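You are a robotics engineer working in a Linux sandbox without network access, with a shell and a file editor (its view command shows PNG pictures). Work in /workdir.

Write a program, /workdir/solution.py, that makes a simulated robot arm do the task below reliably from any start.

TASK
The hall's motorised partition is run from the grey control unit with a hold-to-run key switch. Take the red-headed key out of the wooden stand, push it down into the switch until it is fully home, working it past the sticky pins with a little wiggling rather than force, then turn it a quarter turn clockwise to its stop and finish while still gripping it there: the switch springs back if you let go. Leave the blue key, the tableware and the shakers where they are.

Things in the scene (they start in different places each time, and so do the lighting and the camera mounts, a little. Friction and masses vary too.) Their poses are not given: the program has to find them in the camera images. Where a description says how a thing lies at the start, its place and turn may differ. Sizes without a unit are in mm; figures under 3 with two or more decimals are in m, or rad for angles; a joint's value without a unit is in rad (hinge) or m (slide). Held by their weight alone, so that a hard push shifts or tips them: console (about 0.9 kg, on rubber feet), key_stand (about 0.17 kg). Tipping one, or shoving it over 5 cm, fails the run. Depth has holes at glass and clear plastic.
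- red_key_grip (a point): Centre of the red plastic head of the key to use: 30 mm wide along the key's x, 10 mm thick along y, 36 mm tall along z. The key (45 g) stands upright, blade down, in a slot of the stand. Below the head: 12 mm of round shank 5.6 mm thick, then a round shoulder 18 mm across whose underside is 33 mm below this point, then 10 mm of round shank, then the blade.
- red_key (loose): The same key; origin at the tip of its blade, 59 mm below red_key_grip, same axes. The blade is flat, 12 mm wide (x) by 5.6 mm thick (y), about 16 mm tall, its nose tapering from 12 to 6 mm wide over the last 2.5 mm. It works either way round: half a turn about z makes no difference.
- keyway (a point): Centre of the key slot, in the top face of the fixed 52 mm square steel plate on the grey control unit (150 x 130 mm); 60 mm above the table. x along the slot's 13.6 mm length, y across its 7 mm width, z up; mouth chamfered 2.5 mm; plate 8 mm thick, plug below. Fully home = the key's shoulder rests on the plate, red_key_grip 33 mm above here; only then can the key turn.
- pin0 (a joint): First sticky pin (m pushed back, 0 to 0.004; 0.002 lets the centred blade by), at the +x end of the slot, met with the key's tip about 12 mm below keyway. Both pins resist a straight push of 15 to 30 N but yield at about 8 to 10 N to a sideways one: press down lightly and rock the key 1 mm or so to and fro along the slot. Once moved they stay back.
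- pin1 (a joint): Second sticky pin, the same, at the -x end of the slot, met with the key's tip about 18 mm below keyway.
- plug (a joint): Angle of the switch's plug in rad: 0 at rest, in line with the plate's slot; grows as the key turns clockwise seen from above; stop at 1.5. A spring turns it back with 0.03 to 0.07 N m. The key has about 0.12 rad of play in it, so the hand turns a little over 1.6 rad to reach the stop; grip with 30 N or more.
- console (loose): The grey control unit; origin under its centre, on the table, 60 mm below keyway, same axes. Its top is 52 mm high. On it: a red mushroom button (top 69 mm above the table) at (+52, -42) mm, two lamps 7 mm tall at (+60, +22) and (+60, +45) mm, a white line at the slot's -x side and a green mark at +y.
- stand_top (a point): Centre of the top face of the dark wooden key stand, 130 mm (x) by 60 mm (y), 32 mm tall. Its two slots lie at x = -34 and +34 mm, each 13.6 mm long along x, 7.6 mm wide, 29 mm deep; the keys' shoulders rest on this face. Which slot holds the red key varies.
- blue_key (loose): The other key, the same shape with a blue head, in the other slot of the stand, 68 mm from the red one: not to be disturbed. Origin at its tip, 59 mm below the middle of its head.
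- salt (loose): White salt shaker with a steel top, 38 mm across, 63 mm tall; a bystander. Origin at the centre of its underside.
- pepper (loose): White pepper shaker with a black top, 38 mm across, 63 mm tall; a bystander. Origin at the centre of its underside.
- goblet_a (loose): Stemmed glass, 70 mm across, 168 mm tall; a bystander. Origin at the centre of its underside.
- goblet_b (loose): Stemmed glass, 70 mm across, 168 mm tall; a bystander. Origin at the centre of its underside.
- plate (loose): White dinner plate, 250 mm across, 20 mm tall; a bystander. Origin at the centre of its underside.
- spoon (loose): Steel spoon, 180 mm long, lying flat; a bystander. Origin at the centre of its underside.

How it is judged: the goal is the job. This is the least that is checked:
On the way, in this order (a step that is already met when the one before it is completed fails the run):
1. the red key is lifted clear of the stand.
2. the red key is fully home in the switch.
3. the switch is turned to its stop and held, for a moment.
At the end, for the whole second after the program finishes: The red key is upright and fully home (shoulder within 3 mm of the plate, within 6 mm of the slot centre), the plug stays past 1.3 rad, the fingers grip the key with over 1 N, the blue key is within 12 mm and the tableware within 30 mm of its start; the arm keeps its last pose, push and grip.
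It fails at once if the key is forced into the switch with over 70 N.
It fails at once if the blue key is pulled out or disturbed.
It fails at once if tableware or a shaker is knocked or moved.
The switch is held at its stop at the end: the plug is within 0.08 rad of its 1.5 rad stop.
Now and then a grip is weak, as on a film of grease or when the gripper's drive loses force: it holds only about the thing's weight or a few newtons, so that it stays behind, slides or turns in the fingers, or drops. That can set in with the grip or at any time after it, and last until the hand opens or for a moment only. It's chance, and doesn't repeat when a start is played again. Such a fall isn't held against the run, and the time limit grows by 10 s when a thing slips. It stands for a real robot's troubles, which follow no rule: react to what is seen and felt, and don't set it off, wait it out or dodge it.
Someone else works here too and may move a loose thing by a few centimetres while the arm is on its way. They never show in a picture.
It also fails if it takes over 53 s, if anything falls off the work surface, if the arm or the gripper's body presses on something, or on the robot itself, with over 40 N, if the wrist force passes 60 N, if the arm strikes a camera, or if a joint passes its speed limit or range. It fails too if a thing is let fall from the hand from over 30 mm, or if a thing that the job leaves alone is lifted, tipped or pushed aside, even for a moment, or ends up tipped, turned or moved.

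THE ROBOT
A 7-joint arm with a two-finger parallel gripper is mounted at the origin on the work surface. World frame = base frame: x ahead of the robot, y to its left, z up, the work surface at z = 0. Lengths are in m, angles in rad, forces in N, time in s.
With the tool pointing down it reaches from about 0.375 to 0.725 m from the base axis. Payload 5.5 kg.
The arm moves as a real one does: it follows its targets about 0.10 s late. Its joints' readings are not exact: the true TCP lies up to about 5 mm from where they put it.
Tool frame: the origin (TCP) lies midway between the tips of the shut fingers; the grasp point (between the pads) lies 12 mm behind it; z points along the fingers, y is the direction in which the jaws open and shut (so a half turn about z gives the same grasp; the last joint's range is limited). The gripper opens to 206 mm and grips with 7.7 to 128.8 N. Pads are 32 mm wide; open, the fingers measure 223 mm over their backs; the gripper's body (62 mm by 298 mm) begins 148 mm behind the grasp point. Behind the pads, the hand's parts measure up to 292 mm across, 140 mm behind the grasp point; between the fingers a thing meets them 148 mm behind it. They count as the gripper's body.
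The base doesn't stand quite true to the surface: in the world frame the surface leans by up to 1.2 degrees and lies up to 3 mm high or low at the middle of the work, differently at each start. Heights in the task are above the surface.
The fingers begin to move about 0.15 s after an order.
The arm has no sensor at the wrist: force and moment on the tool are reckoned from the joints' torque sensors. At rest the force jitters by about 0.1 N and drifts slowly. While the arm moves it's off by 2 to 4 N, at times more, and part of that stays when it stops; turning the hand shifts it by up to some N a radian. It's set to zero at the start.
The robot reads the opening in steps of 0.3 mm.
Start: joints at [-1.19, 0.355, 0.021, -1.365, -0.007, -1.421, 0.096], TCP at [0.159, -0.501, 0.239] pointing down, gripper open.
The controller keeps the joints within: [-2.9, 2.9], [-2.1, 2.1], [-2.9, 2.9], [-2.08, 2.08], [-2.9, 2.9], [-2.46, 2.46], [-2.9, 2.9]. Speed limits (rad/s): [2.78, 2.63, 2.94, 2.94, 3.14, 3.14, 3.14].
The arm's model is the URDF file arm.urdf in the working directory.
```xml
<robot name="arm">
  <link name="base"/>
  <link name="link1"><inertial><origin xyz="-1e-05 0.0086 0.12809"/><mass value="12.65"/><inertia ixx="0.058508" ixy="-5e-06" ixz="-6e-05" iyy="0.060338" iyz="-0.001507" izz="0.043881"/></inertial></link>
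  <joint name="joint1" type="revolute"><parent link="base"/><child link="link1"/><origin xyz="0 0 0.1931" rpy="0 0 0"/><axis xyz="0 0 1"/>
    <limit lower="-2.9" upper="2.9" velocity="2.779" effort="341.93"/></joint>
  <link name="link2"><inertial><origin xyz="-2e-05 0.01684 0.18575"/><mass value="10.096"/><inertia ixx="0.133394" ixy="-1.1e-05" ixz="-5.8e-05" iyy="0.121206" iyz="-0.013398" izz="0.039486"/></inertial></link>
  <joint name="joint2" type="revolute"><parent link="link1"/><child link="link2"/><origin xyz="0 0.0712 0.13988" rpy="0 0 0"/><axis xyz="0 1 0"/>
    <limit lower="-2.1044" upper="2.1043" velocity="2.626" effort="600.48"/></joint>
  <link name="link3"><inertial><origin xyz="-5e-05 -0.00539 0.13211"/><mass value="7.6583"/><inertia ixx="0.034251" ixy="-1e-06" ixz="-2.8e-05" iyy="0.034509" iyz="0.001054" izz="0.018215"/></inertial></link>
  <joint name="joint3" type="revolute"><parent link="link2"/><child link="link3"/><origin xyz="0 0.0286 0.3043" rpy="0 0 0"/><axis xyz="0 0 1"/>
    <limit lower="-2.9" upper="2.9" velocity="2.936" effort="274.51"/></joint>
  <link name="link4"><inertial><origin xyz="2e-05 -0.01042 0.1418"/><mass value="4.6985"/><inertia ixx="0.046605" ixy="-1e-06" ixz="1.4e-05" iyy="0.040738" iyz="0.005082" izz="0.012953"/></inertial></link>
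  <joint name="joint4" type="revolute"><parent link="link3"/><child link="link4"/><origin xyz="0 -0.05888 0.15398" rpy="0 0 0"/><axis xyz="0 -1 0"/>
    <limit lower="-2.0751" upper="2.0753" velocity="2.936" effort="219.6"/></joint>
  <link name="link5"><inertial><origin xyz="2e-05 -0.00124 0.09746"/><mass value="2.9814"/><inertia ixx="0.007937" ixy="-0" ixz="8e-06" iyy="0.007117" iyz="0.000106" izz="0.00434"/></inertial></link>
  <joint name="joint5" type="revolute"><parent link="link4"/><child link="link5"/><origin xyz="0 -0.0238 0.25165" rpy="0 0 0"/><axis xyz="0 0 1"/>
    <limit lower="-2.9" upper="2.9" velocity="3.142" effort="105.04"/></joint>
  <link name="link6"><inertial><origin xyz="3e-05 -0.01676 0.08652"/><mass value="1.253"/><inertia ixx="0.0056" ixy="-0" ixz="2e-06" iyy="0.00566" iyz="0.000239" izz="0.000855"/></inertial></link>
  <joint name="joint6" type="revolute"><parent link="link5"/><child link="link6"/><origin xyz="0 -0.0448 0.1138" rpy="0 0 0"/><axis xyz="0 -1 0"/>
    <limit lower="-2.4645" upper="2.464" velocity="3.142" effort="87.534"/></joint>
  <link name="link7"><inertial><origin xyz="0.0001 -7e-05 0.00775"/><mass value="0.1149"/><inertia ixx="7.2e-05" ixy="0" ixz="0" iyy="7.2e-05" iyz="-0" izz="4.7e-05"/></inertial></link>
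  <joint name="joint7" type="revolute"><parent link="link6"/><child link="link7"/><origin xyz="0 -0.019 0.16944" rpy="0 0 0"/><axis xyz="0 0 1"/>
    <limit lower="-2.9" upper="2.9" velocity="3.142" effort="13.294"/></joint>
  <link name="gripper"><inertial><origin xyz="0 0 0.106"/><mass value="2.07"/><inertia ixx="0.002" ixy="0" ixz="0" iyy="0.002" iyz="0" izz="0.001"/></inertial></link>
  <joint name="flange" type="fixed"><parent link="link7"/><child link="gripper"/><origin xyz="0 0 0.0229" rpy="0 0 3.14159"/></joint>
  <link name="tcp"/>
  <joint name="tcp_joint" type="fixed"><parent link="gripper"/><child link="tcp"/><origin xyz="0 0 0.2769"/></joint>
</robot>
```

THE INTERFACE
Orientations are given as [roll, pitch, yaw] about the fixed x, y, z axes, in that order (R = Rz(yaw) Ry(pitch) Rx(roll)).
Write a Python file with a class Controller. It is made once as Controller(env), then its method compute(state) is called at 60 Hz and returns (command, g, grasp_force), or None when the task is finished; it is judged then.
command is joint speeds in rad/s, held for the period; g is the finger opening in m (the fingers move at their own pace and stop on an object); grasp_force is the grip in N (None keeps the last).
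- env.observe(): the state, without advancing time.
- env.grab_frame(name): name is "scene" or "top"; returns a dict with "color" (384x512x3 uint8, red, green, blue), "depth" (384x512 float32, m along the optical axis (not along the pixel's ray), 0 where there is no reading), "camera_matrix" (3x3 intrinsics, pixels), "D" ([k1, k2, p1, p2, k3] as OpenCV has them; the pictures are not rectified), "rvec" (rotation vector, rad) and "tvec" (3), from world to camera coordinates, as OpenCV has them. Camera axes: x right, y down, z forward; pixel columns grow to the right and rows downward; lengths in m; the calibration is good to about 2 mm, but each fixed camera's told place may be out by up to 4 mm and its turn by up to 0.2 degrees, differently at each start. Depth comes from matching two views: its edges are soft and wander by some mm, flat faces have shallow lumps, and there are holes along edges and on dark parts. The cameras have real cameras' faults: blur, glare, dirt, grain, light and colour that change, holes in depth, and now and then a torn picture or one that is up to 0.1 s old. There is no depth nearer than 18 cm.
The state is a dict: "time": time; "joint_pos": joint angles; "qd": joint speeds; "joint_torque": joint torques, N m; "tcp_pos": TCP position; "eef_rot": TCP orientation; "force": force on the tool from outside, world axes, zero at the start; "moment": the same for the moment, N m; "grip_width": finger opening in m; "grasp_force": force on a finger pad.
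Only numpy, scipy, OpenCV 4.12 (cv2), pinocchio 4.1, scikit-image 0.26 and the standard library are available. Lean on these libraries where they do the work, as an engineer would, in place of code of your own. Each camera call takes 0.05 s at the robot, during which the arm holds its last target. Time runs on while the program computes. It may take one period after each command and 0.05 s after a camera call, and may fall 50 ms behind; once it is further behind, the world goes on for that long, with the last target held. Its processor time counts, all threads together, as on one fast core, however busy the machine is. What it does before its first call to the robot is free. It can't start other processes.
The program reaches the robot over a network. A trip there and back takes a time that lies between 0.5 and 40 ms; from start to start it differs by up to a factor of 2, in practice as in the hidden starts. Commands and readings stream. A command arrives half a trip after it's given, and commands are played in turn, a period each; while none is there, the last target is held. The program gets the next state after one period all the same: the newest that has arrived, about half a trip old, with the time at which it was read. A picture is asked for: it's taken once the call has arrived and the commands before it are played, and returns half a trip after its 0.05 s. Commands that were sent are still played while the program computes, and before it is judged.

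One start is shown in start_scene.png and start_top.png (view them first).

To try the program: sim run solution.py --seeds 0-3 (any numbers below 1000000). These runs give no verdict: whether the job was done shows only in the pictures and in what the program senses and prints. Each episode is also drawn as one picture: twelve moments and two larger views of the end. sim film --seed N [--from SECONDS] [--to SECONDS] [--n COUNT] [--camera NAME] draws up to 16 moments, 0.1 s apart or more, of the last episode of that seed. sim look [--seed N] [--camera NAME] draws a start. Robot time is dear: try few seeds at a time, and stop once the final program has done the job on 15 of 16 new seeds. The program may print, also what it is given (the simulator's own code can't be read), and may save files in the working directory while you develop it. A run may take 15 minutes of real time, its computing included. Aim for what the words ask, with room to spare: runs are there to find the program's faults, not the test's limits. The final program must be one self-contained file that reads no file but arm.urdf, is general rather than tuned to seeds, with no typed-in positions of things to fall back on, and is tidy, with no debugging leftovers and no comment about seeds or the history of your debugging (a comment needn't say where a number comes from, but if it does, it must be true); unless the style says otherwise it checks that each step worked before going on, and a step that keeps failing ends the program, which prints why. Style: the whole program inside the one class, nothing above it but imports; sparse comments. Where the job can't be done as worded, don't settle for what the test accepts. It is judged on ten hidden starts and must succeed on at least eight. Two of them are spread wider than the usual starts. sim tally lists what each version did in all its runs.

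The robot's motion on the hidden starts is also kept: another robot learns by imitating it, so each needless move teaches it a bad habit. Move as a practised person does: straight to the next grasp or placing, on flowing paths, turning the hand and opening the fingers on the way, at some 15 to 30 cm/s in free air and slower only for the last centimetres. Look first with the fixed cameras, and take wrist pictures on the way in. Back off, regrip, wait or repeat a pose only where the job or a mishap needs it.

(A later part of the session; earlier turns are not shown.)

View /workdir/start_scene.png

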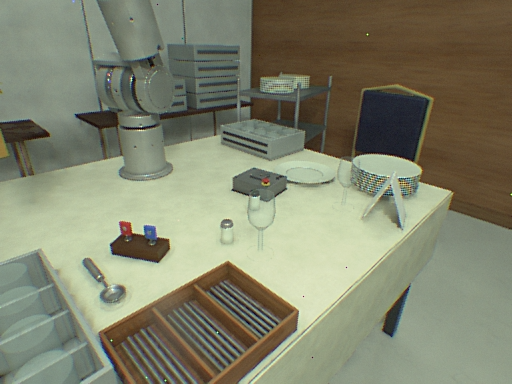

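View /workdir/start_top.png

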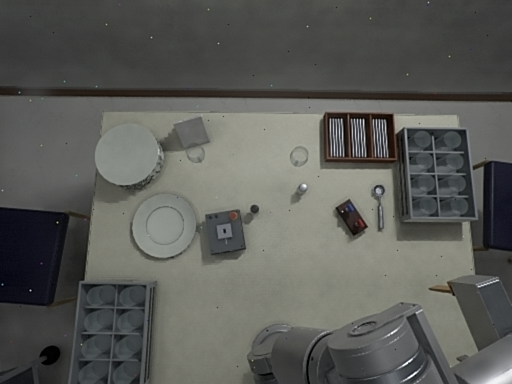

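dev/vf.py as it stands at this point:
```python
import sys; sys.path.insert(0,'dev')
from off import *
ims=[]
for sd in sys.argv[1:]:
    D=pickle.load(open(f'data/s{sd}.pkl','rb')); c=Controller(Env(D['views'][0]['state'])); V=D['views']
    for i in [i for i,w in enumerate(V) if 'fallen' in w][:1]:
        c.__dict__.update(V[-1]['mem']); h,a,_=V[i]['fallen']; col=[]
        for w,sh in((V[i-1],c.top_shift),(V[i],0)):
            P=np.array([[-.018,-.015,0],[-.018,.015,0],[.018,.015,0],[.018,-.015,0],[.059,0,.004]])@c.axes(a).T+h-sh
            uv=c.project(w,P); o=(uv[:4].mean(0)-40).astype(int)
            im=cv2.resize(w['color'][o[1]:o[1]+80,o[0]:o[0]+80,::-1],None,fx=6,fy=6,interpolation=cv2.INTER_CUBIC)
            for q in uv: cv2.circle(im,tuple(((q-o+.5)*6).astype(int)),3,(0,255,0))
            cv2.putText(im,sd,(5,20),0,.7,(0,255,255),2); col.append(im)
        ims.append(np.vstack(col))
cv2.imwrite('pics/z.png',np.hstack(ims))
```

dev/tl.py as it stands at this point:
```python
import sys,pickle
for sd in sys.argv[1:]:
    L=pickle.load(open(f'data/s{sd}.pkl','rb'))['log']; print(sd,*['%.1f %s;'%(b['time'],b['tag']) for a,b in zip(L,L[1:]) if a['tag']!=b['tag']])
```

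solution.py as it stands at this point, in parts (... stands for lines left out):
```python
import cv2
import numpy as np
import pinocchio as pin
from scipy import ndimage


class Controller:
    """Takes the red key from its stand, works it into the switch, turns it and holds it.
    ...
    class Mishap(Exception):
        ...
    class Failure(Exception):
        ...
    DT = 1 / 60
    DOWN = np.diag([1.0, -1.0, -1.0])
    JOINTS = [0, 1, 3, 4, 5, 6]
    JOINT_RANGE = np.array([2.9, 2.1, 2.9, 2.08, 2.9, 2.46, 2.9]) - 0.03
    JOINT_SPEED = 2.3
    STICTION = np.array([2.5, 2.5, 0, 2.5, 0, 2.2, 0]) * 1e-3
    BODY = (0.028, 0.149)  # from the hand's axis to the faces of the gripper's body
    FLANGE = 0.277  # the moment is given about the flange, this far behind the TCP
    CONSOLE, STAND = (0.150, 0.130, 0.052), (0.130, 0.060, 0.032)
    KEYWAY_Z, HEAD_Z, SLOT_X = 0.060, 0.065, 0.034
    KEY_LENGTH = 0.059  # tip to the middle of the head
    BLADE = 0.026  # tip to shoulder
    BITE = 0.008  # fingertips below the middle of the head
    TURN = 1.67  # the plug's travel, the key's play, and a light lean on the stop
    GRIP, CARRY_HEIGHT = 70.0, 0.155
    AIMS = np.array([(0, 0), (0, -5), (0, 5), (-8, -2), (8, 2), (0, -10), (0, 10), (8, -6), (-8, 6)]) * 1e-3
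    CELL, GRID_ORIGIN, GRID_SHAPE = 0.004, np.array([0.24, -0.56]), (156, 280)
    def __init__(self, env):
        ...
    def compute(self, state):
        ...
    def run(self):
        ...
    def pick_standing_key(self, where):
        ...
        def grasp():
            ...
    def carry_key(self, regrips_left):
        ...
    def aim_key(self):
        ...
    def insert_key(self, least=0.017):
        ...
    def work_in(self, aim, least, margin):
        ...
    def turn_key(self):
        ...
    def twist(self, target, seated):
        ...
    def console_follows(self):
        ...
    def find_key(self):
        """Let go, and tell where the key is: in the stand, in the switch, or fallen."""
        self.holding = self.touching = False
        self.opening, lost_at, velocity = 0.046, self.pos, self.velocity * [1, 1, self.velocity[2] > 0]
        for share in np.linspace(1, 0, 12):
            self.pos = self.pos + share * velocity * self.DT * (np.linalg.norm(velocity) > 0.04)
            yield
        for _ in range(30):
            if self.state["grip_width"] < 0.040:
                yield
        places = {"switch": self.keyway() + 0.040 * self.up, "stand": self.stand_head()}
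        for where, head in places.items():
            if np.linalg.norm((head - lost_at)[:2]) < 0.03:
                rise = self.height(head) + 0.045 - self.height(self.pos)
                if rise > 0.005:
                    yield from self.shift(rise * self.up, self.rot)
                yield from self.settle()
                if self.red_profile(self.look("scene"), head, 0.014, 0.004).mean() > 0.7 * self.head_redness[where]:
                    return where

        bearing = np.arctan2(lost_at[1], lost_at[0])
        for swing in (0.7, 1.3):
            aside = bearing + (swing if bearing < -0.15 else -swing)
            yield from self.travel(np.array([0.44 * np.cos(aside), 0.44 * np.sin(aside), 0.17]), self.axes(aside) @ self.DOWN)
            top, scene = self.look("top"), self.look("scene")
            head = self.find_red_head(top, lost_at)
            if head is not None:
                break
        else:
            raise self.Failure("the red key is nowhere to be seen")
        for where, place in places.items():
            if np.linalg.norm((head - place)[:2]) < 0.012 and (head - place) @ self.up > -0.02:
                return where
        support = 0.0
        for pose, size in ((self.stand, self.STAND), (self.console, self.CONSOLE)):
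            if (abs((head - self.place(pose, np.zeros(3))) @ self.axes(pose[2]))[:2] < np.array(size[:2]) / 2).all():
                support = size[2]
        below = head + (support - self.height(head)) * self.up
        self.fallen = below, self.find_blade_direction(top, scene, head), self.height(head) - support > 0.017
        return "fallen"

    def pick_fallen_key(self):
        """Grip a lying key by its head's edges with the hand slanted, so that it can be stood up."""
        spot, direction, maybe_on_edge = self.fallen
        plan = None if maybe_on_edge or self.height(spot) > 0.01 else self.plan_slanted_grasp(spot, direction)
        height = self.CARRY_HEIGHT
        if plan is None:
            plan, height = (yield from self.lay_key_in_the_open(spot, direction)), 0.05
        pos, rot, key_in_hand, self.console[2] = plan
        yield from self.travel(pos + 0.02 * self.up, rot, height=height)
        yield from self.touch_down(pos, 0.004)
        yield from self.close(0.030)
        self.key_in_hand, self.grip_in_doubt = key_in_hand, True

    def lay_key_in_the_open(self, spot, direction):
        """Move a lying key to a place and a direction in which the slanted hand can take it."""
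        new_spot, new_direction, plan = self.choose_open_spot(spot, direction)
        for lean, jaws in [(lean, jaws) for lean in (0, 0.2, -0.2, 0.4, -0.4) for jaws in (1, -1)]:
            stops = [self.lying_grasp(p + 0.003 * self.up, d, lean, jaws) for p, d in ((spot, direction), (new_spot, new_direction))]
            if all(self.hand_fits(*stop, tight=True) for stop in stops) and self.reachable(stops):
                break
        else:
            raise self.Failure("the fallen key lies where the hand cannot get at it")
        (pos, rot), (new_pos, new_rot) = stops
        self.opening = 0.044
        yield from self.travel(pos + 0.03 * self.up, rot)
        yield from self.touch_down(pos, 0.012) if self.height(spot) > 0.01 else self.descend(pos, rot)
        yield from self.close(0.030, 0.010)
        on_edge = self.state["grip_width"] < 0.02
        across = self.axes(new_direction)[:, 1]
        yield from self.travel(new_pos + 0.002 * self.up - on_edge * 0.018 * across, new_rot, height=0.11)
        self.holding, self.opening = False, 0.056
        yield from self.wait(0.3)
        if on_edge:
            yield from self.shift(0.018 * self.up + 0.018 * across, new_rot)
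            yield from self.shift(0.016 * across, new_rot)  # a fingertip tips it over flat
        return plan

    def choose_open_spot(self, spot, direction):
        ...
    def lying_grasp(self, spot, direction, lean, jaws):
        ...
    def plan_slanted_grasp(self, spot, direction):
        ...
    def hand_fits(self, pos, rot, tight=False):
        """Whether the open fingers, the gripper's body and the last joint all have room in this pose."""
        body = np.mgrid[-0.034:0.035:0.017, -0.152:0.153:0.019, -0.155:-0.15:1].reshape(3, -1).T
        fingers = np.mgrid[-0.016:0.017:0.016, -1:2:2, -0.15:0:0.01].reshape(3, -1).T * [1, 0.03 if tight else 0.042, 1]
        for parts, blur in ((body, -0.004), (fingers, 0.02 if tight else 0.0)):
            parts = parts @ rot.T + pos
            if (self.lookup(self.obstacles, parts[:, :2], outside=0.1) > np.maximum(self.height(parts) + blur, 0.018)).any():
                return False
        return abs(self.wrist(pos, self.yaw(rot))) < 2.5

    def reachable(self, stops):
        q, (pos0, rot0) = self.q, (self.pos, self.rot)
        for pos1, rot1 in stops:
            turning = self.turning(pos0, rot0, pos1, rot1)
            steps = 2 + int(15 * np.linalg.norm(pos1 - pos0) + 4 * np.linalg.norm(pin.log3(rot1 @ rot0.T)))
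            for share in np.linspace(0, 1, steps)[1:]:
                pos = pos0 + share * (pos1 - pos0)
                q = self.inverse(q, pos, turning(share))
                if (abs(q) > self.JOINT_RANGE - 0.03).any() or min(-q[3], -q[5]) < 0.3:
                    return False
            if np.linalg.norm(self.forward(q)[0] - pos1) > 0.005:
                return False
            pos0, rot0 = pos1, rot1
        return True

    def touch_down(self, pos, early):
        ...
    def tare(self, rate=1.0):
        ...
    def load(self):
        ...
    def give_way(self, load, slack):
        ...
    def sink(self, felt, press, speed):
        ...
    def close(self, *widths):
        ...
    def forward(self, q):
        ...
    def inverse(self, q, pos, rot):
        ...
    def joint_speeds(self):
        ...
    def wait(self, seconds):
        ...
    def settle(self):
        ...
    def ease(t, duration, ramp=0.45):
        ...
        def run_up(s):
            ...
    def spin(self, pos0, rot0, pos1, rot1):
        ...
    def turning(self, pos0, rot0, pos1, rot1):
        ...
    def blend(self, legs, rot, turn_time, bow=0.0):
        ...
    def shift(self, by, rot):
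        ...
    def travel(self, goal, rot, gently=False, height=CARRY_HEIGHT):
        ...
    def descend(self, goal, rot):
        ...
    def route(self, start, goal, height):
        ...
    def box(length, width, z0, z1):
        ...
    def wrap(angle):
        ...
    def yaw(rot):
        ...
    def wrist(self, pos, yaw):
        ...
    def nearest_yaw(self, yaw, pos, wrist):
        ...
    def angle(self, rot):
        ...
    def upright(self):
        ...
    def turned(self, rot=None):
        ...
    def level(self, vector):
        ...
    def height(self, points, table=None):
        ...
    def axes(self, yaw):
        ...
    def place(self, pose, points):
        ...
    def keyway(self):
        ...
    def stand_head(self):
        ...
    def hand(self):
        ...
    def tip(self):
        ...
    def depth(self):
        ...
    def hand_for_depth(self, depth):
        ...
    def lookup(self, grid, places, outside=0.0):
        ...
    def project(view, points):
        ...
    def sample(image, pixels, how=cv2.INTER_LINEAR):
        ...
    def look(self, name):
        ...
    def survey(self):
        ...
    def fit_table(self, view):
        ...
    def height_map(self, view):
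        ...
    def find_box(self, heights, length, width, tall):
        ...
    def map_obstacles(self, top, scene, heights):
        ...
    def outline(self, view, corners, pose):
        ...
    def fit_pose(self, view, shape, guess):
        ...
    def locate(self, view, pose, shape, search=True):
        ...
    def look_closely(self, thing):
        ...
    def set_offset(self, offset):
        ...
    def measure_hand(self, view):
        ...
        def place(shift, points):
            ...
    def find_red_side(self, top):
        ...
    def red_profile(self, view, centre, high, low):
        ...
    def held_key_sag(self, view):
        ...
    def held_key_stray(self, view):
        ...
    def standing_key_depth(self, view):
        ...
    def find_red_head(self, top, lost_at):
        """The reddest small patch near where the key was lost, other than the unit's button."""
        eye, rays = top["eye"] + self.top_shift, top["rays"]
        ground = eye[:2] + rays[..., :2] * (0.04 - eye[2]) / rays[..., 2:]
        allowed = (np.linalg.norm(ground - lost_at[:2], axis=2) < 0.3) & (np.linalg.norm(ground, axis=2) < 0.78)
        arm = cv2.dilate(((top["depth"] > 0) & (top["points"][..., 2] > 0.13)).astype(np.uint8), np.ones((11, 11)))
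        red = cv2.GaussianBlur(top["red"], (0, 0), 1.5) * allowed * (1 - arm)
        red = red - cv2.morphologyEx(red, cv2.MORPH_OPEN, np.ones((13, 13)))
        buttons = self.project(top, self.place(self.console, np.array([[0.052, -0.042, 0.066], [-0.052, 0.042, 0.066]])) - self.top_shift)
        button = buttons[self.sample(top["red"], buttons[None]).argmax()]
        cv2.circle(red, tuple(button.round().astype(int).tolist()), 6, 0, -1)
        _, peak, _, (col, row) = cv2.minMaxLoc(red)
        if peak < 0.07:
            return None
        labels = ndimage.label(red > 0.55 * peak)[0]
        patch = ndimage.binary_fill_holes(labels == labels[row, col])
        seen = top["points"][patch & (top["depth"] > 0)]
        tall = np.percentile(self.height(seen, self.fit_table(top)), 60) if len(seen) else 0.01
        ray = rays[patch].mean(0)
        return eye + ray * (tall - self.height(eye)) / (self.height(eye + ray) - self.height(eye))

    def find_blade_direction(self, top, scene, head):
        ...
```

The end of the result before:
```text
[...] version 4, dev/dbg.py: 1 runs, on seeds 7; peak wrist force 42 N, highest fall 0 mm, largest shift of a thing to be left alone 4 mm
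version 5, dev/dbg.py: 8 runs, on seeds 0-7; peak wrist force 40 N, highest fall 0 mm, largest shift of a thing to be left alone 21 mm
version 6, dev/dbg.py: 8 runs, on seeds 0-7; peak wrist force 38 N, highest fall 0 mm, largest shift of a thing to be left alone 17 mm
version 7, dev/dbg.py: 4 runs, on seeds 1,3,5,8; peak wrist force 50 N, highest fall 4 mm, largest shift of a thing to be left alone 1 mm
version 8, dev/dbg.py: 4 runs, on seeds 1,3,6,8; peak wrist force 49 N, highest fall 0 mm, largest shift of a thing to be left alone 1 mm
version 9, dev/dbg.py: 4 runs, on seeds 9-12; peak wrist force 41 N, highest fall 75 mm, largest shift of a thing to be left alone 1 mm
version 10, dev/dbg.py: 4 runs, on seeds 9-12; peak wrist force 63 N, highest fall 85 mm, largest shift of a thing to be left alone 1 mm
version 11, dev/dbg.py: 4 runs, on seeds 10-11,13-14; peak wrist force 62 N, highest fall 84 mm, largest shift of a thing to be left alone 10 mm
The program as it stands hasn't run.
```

```bash
cd /workdir && python dev/vf.py 11 14; ls -t *.png | head; sim film --seed 13 --from 4 --to 12 --n 12
```

View /workdir/pics/z.png

```text
start_scene.png
start_top.png
picture: /workdir/pics/part_2_13.png
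```

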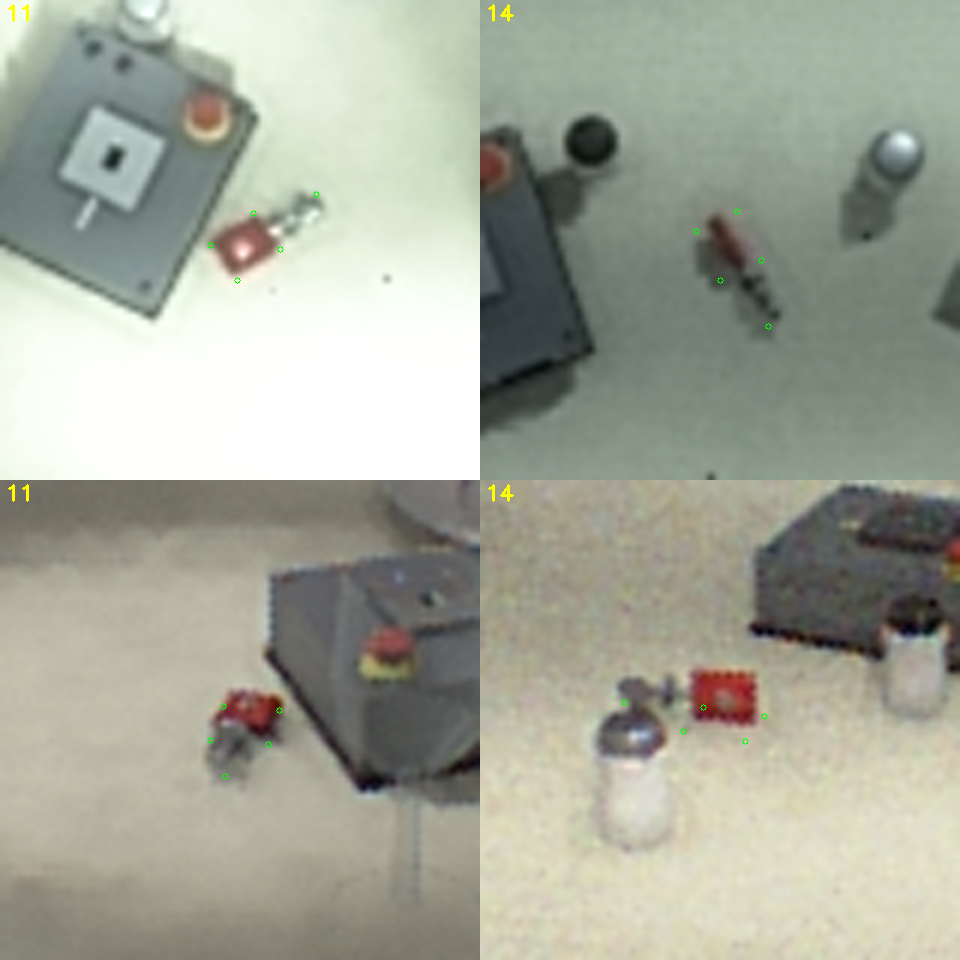

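View /workdir/pics/part_2_13.png

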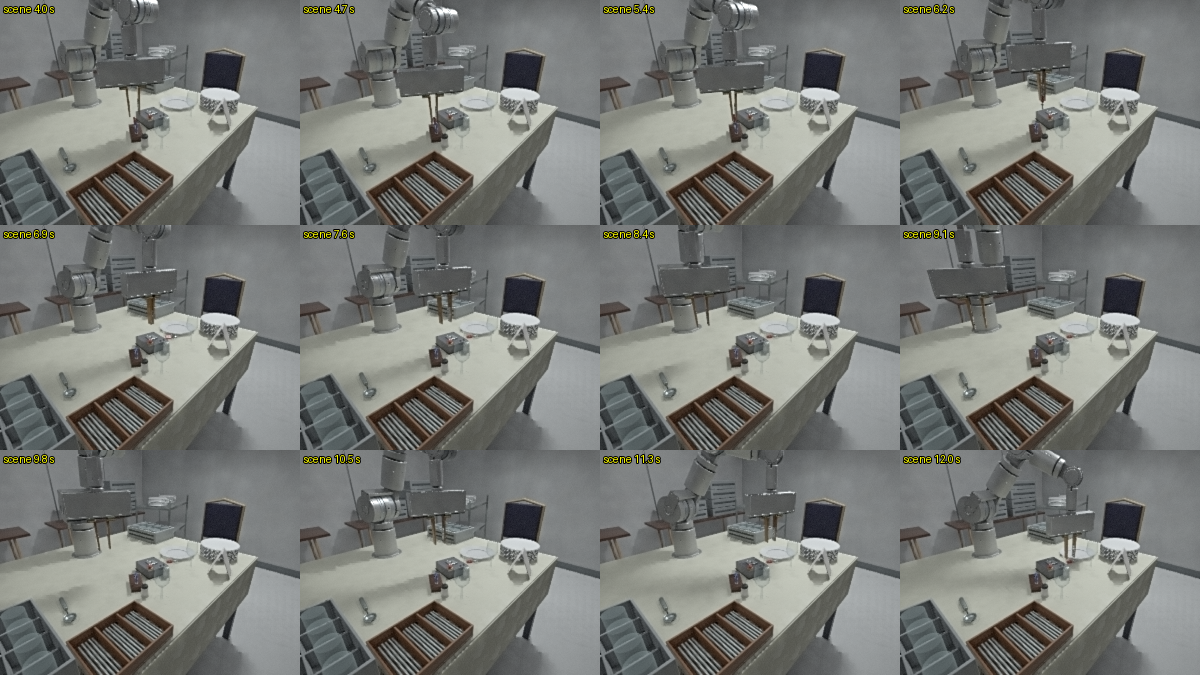

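```bash
cd /workdir && cat dev/last.txt | tail -45; python dev/tl.py 14; python - <<'E'
import pickle
D=pickle.load(open('data/s14.pkl','rb'))
p=None
for l in D['log']:
    if l['tag']!=p: print('%.1f'%l['time'],l['tag'],'w %.1f'%(l['grip_width']*1e3),(l['pos']*1e3).round()); p=l['tag']
print([v['fallen'] for v in D['views'] if 'fallen' in v])
E
```

```text
    19.5 s: the fingers came down on something; gripping afresh.
    fallen [529.  43.  -1.] 312 t 22.7417
    26.3 s: the fingers came down on something; gripping afresh.
    fallen [518.  35.  -1.] 312 t 29.6
    33.2 s: the fingers came down on something; gripping afresh.
    Stopped: the red key is nowhere to be seen.
    data/r_1799222779600463666.pkl
seed 13: stopped at 18.20 s: the force at the wrist passed 60 N (18.2 s, 0.16 s of it while the program computed)
  peaks (forces smoothed over 0.04 s; joint_speed as a share of its limit): {'wrist_N': 62.5, 'joint_speed': 0.24}
  printed:
    stand [ 0.3 -0.2 -0. ]  [[2.0, 3.0, 1.1]]
    forced drop 0.48
    6.7 s: the key has left the fingers; gripping afresh.
    fallen [562. 283.   2.] 159 t 9.05
    12.4 s: the fingers came down on something; gripping afresh.
    fallen [561. 283.   2.] 153 t 15.1667
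    18.1 s: the fingers came down on something; gripping afresh.
seed 14: ran (53.62 s, 0.34 s of it while the program computed)
  peaks (forces smoothed over 0.04 s; joint_speed as a share of its limit): {'wrist_N': 24.57, 'joint_speed': 0.58}
  printed:
    stand [-0.   0.1 -0.1]  [[1.8, 4.5, 0.2]]
    4.1 s: the grip failed with the key still in the stand; closing again.
    5.3 s: the grip failed with the key still in the stand; closing again.
    forced drop 0.46
    8.6 s: the key has left the fingers; gripping afresh.
    fallen [500.  34.   1.] 207 t 10.7833
    15.7 s: the fingers did not close on the key's head; gripping afresh.
    fallen [501.  32.   1.] 201 t 18.275
    console [-0.1  0.1 -0.1]  None
    stray -3.4
    36.9 s: the key missed the slot.
    console [ 0.1 -0.1 -0.1]  None
    stray -0.1
    40.5 s: the key missed the slot.
    console [-0.   0.1  0.4]  None
    stray -0.5
    console [-0.5  3.  -0.2]  [[0.9, 5.1, 0.2], [-0.7, 3.0, 0.2]]
    standing depth 11.5
    dev timeout
    data/r_1799222805642588663.pkl
seed 10 drawn, picture: /workdir/pics/film_51_10.png
seed 11 drawn, picture: /workdir/pics/film_51_11.png
seed 13 drawn, picture: /workdir/pics/film_51_13.png
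seed 14 drawn, picture: /workdir/pics/film_51_14.png
4 run
14 2.4 pick_s/look_c/look_c/settle; 2.5 pick_s/descen; 3.4 pick_s/close; 3.8 carry_; 4.1 carry_/wait; 4.3 carry_/shift/blend; 4.7 carry_/close; 5.0 carry_/carry_; 5.3 carry_/carry_/wait; 5.5 carry_/carry_/shift/blend; 5.8 carry_/carry_/close; 6.1 carry_/carry_/carry_; 8.6 find_k; 9.0 find_k/travel/blend; 10.7 pick_f/pick_f/travel/blend; 12.8 pick_f/pick_f/touch_; 15.0 pick_f/pick_f/touch_/shift/blend; 15.3 pick_f/pick_f/close; 15.7 find_k; 16.0 find_k/travel/blend; 18.1 pick_f/pick_f/lay_ke/travel/blend; 20.5 pick_f/pick_f/lay_ke/descen; 21.2 pick_f/pick_f/lay_ke/close; 21.5 pick_f/pick_f/lay_ke/travel/blend; 24.0 pick_f/pick_f/lay_ke/wait; 24.3 pick_f/pick_f/lay_ke/shift/blend; 25.3 pick_f/pick_f/travel/blend; 26.4 pick_f/pick_f/touch_; 28.7 pick_f/pick_f/touch_/shift/blend; 29.0 pick_f/pick_f/close; 29.3 carry_; 32.1 carry_/aim_ke/look_c/look_c/settle; 32.3 insert/work_i; 36.9 insert/shift/blend; 37.3 insert/aim_ke/look_c/look_c/settle; 37.4 insert/work_i; 40.5 insert/shift/blend; 40.9 insert/aim_ke/look_c/look_c/settle; 41.1 insert/work_i; 45.8 find_k; 46.0 find_k/shift/blend; 46.8 find_k/settle; 46.8 pick_s/travel/blend; 49.0 pick_s/look_c/look_c/settle; 49.1 pick_s/look_c/look_c; 49.2 pick_s/descen; 50.0 pick_s/close; 50.4 insert/work_i;
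0.0 pick_s/travel/blend w 205.6 [ 159. -500.  239.]
2.4 pick_s/look_c/look_c/settle w 40.0 [ 417. -276.  114.]
2.5 pick_s/descen w 40.0 [ 418. -272.  113.]
3.4 pick_s/close w 40.0 [ 417. -276.   59.]
3.8 carry_ w 9.9 [ 417. -276.   59.]
4.1 carry_/wait w 9.9 [ 417. -276.   66.]
4.3 carry_/shift/blend w 14.2 [ 417. -276.   66.]
4.7 carry_/close w 25.1 [ 417. -276.   59.]
5.0 carry_/carry_ w 9.6 [ 417. -276.   59.]
5.3 carry_/carry_/wait w 9.9 [ 417. -276.   62.]
5.5 carry_/carry_/shift/blend w 14.2 [ 417. -276.   62.]
5.8 carry_/carry_/close w 25.1 [ 417. -276.   59.]
6.1 carry_/carry_/carry_ w 9.6 [ 417. -276.   59.]
8.6 find_k w 3.2 [461. 120. 155.]
9.0 find_k/travel/blend w 40.3 [464. 143. 155.]
10.7 pick_f/pick_f/travel/blend w 45.9 [ 395. -194.  170.]
12.8 pick_f/pick_f/touch_ w 45.9 [491.  30.  33.]
15.0 pick_f/pick_f/touch_/shift/blend w 45.9 [492.  30.   9.]
15.3 pick_f/pick_f/close w 45.9 [492.  30.  11.]
15.7 find_k w 9.6 [492.  30.  11.]
16.0 find_k/travel/blend w 40.6 [492.  30.  11.]
18.1 pick_f/pick_f/lay_ke/travel/blend w 45.9 [ 353. -263.  170.]
20.5 pick_f/pick_f/lay_ke/descen w 44.1 [500.  32.  34.]
21.2 pick_f/pick_f/lay_ke/close w 44.1 [501.  32.   4.]
21.5 pick_f/pick_f/lay_ke/travel/blend w 9.9 [501.  32.   4.]
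24.0 pick_f/pick_f/lay_ke/wait w 9.9 [517.  36.   6.]
24.3 pick_f/pick_f/lay_ke/shift/blend w 35.5 [517.  36.   6.]
25.3 pick_f/pick_f/travel/blend w 56.1 [485.  24.  24.]
26.4 pick_f/pick_f/touch_ w 56.1 [496.  39.  33.]
28.7 pick_f/pick_f/touch_/shift/blend w 56.1 [497.  39.   9.]
29.0 pick_f/pick_f/close w 56.1 [497.  39.  11.]
29.3 carry_ w 29.1 [497.  39.  11.]
32.1 carry_/aim_ke/look_c/look_c/settle w 29.1 [471. 218. 139.]
32.3 insert/work_i w 29.1 [469. 216. 139.]
36.9 insert/shift/blend w 29.1 [471. 222. 103.]
37.3 insert/aim_ke/look_c/look_c/settle w 29.1 [471. 222. 112.]
37.4 insert/work_i w 29.1 [471. 222. 112.]
40.5 insert/shift/blend w 29.1 [471. 224. 104.]
40.9 insert/aim_ke/look_c/look_c/settle w 29.1 [470. 228. 112.]
41.1 insert/work_i w 29.1 [470. 228. 112.]
45.8 find_k w 29.1 [475. 215.  89.]
46.0 find_k/shift/blend w 41.1 [475. 215.  89.]
46.8 find_k/settle w 45.9 [475. 216. 145.]
46.8 pick_s/travel/blend w 45.9 [475. 216. 145.]
49.0 pick_s/look_c/look_c/settle w 40.0 [473. 213. 140.]
49.1 pick_s/look_c/look_c w 40.0 [473. 213. 140.]
49.2 pick_s/descen w 40.0 [472. 213. 140.]
50.0 pick_s/close w 40.0 [472. 216.  99.]
50.4 insert/work_i w 9.9 [472. 216.  99.]
[(array([0.50006663, 0.03396219, 0.00086614]), np.float64(3.612831551628262), np.False_), (array([0.50079692, 0.03223274, 0.0008824 ]), np.float64(3.5081117965086026), np.True_)]
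```

```bash
cd /workdir && cp solution.py dev/v12.py && python - <<'E'
exec(open('dev/ed.py').read())
rep('''            head = self.find_red_head(top, lost_at)
            if head is not None:''','''            head, area = self.find_red_head(top, lost_at)
            if head is not None:''')
rep('''        support = 0.0
        for pose, size in ((self.stand, self.STAND), (self.console, self.CONSOLE)):
            if (abs((head - self.place(pose, np.zeros(3))) @ self.axes(pose[2]))[:2] < np.array(size[:2]) / 2).all():
                support = size[2]
        below = head + (support - self.height(head)) * self.up
        self.fallen = below, self.find_blade_direction(top, scene, head), self.height(head) - support > 0.017
''','''        support = self.ground(head[None])[0]
        above = self.height(head) - support * (support > 0.005)
        self.fallen = head - above * self.up, self.find_blade_direction(top, scene, head), above > 0.017 or area < 6.5e-4
''')
rep('''self.height(spot) > 0.01 else self.plan_slanted''','''self.height(spot) > 0.004 else self.plan_slanted''')
rep('''        for lean, jaws in [(lean, jaws) for lean in (0, 0.2, -0.2, 0.4, -0.4) for jaws in (1, -1)]:
            stops = [self.lying_grasp(p + 0.003 * self.up, d, lean, jaws) for p, d in ((spot, direction), (new_spot, new_direction))]
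''','''        for lean, along, jaws in itertools.product((0, 0.2, -0.2, 0.4, -0.4), (0, 0.012, 0.022, -0.014), (1, -1)):
            stops = [self.lying_grasp(p + self.axes(d) @ [along, 0, 0.002], d, lean, jaws)
                     for p, d in ((spot, direction), (new_spot, new_direction))]
''')
rep('''        self.opening = 0.044
        yield from self.travel(pos + 0.03 * self.up, rot)
        yield from self.touch_down(pos, 0.012) if self.height(spot) > 0.01 else self.descend(pos, rot)
''','''        self.opening = 0.042
        yield from self.travel(pos + 0.022 * self.up, rot)
        yield from self.touch_down(pos, 0.012 if self.height(spot) > 0.004 else 0.004)
''')
rep('''* [1, 0.03 if tight else 0.042, 1]
        for parts, blur in ((body, -0.004), (fingers, 0.02 if tight else 0.0)):
            parts = parts @ rot.T + pos
            if (self.lookup(self.obstacles, parts[:, :2], outside=0.1) > np.maximum(self.height(parts) + blur, 0.018)).any():
''','''* [1, 0.031 if tight else 0.042, 1]
        for parts, blur in ((body, -0.004), (fingers, 0.008 if tight else 0.0)):
            parts = parts @ rot.T + pos
            if (self.ground(parts) > np.maximum(self.height(parts) + blur, 0.011)).any():
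''')
rep('''    def reachable(self, stops):''','''    def ground(self, points):
        """Height of whatever stands under these points; the two boxes are known better than the map shows them."""
        tall = self.lookup(self.obstacles, (points - self.top_shift)[:, :2], outside=0.1)
        for pose, size in ((self.stand, self.STAND), (self.console, self.CONSOLE)):
            beyond = (abs((points - self.place(pose, np.zeros(3))) @ self.axes(pose[2])) - np.array(size) / 2)[:, :2].max(1)
            tall = np.select([beyond < 0.002, beyond < 0.012], [np.where(tall > size[2] + 0.012, tall, size[2]), 0], tall)
        return tall

    def reachable(self, stops):''')
rep('''        if peak < 0.07:
            return None
''','''        if peak < 0.05:
            return None, 0.0
''')
rep('''other than the unit's button."""''','''other than the unit's button, and its area."""''')
rep('''        return eye + ray * (tall - self.height(eye)) / (self.height(eye + ray) - self.height(eye))
''','''        reach = (tall - self.height(eye)) / (self.height(eye + ray) - self.height(eye))
        return eye + reach * ray, patch.sum() * (reach / top["camera_matrix"][0, 0]) ** 2
''')
rep('import cv2\n','import itertools\n\nimport cv2\n')
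save()
E
cat dev/off.py; cat > dev/ft.py <<'E'
import sys; sys.path.insert(0,'dev')
from off import *
import time
for sd in sys.argv[1:]:
    D=pickle.load(open(f'data/s{sd}.pkl','rb')); V=D['views']; c=Controller(Env(V[0]['state']))
    c.__dict__.update(V[2]['mem']); top,sc=load(c,'top',V[0]),load(c,'scene',V[1]); c.map_obstacles(top,sc,c.height_map(top))
    for i,w in enumerate(V):
        if w['name']=='top' and 'find' in w['tag']:
            c.__dict__.update(w['mem']); t=load(c,'top',w); s=load(c,'scene',V[i+1])
            lost=[l for l in D['log'] if 'find' in l['tag']][0]['pos']
            h,a=c.find_red_head(t,lost)
            if h is None: print(sd,None); continue
            d=c.find_blade_direction(t,s,h); g=c.ground(h[None]); spot=h-c.height(h)*c.up
            import itertools
            ok=[(l,al) for l,al in itertools.product((0,.2,-.2,.4,-.4),(0,.012,.022,-.014)) if c.hand_fits(*c.lying_grasp(spot+c.axes(d)@[al,0,.002],d,l,None),tight=True)]
            print(sd,(h*1e3).round(),round(a*1e6),g,ok[:3])
    low=c.obstacles[30:120,40:240]; print('table cells >11mm share',np.mean(low>.011),'>5',np.mean(low>.005),'>18',np.mean(low>.018))
E
python dev/ft.py 10 11 12 14
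```

```text
import sys,pickle,glob,time,numpy as np,cv2
sys.path.insert(0,'.'); from solution import Controller
np.set_printoptions(precision=1,suppress=True,linewidth=200)
class Env:
    def __init__(s,st): s.st=st; s.fr={}
    def observe(s): return s.st
    def grab_frame(s,n): return s.fr[n]
def load(c,name,f,st=None):
    c.env.fr[name]=f
    if st is not None: c.env.st=st
    return c.look(name)
if __name__=='__main__':
  for fn in sorted(glob.glob('data/g_*')):
    fr,st=pickle.load(open(fn,'rb')); e=Env(st); e.fr={n:fr[n][0] for n in fr}; c=Controller(e)
    t=time.process_time(); c.survey(); t1=time.process_time(); v=c.look('scene'); t2=time.process_time()
    c.track(v,c.stand+[.03,-.02,.1],c.stand_shape); t3=time.process_time(); c.track(v,c.console+[-.03,-.03,-.1],c.console_shape)
    print(c.red_side,np.round([t1-t,t2-t1,t3-t2],3)*1e3,c.route(c.frame(c.stand)[1],c.frame(c.console)[1],.155))
  log,fr,info=pickle.load(open(sorted(glob.glob('data/e_*'))[-1],'rb'))
  e=Env(fr[0][3]); e.fr={'scene':fr[0][2],'top':fr[1][2]}; c=Controller(e); c.survey()
  for tag,n,f,st in fr[2:]:
    if n=='scene': c.measure_hand(load(c,n,f,st),tag=='hover')
table cells >11mm share 0.11922222222222222 >5 0.17316666666666666 >18 0.0923888888888889
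table cells >11mm share 0.16333333333333333 >5 0.2265 >18 0.12838888888888889
table cells >11mm share 0.13505555555555557 >5 0.2001111111111111 >18 0.10372222222222222
table cells >11mm share 0.14227777777777778 >5 0.201 >18 0.11455555555555555
```

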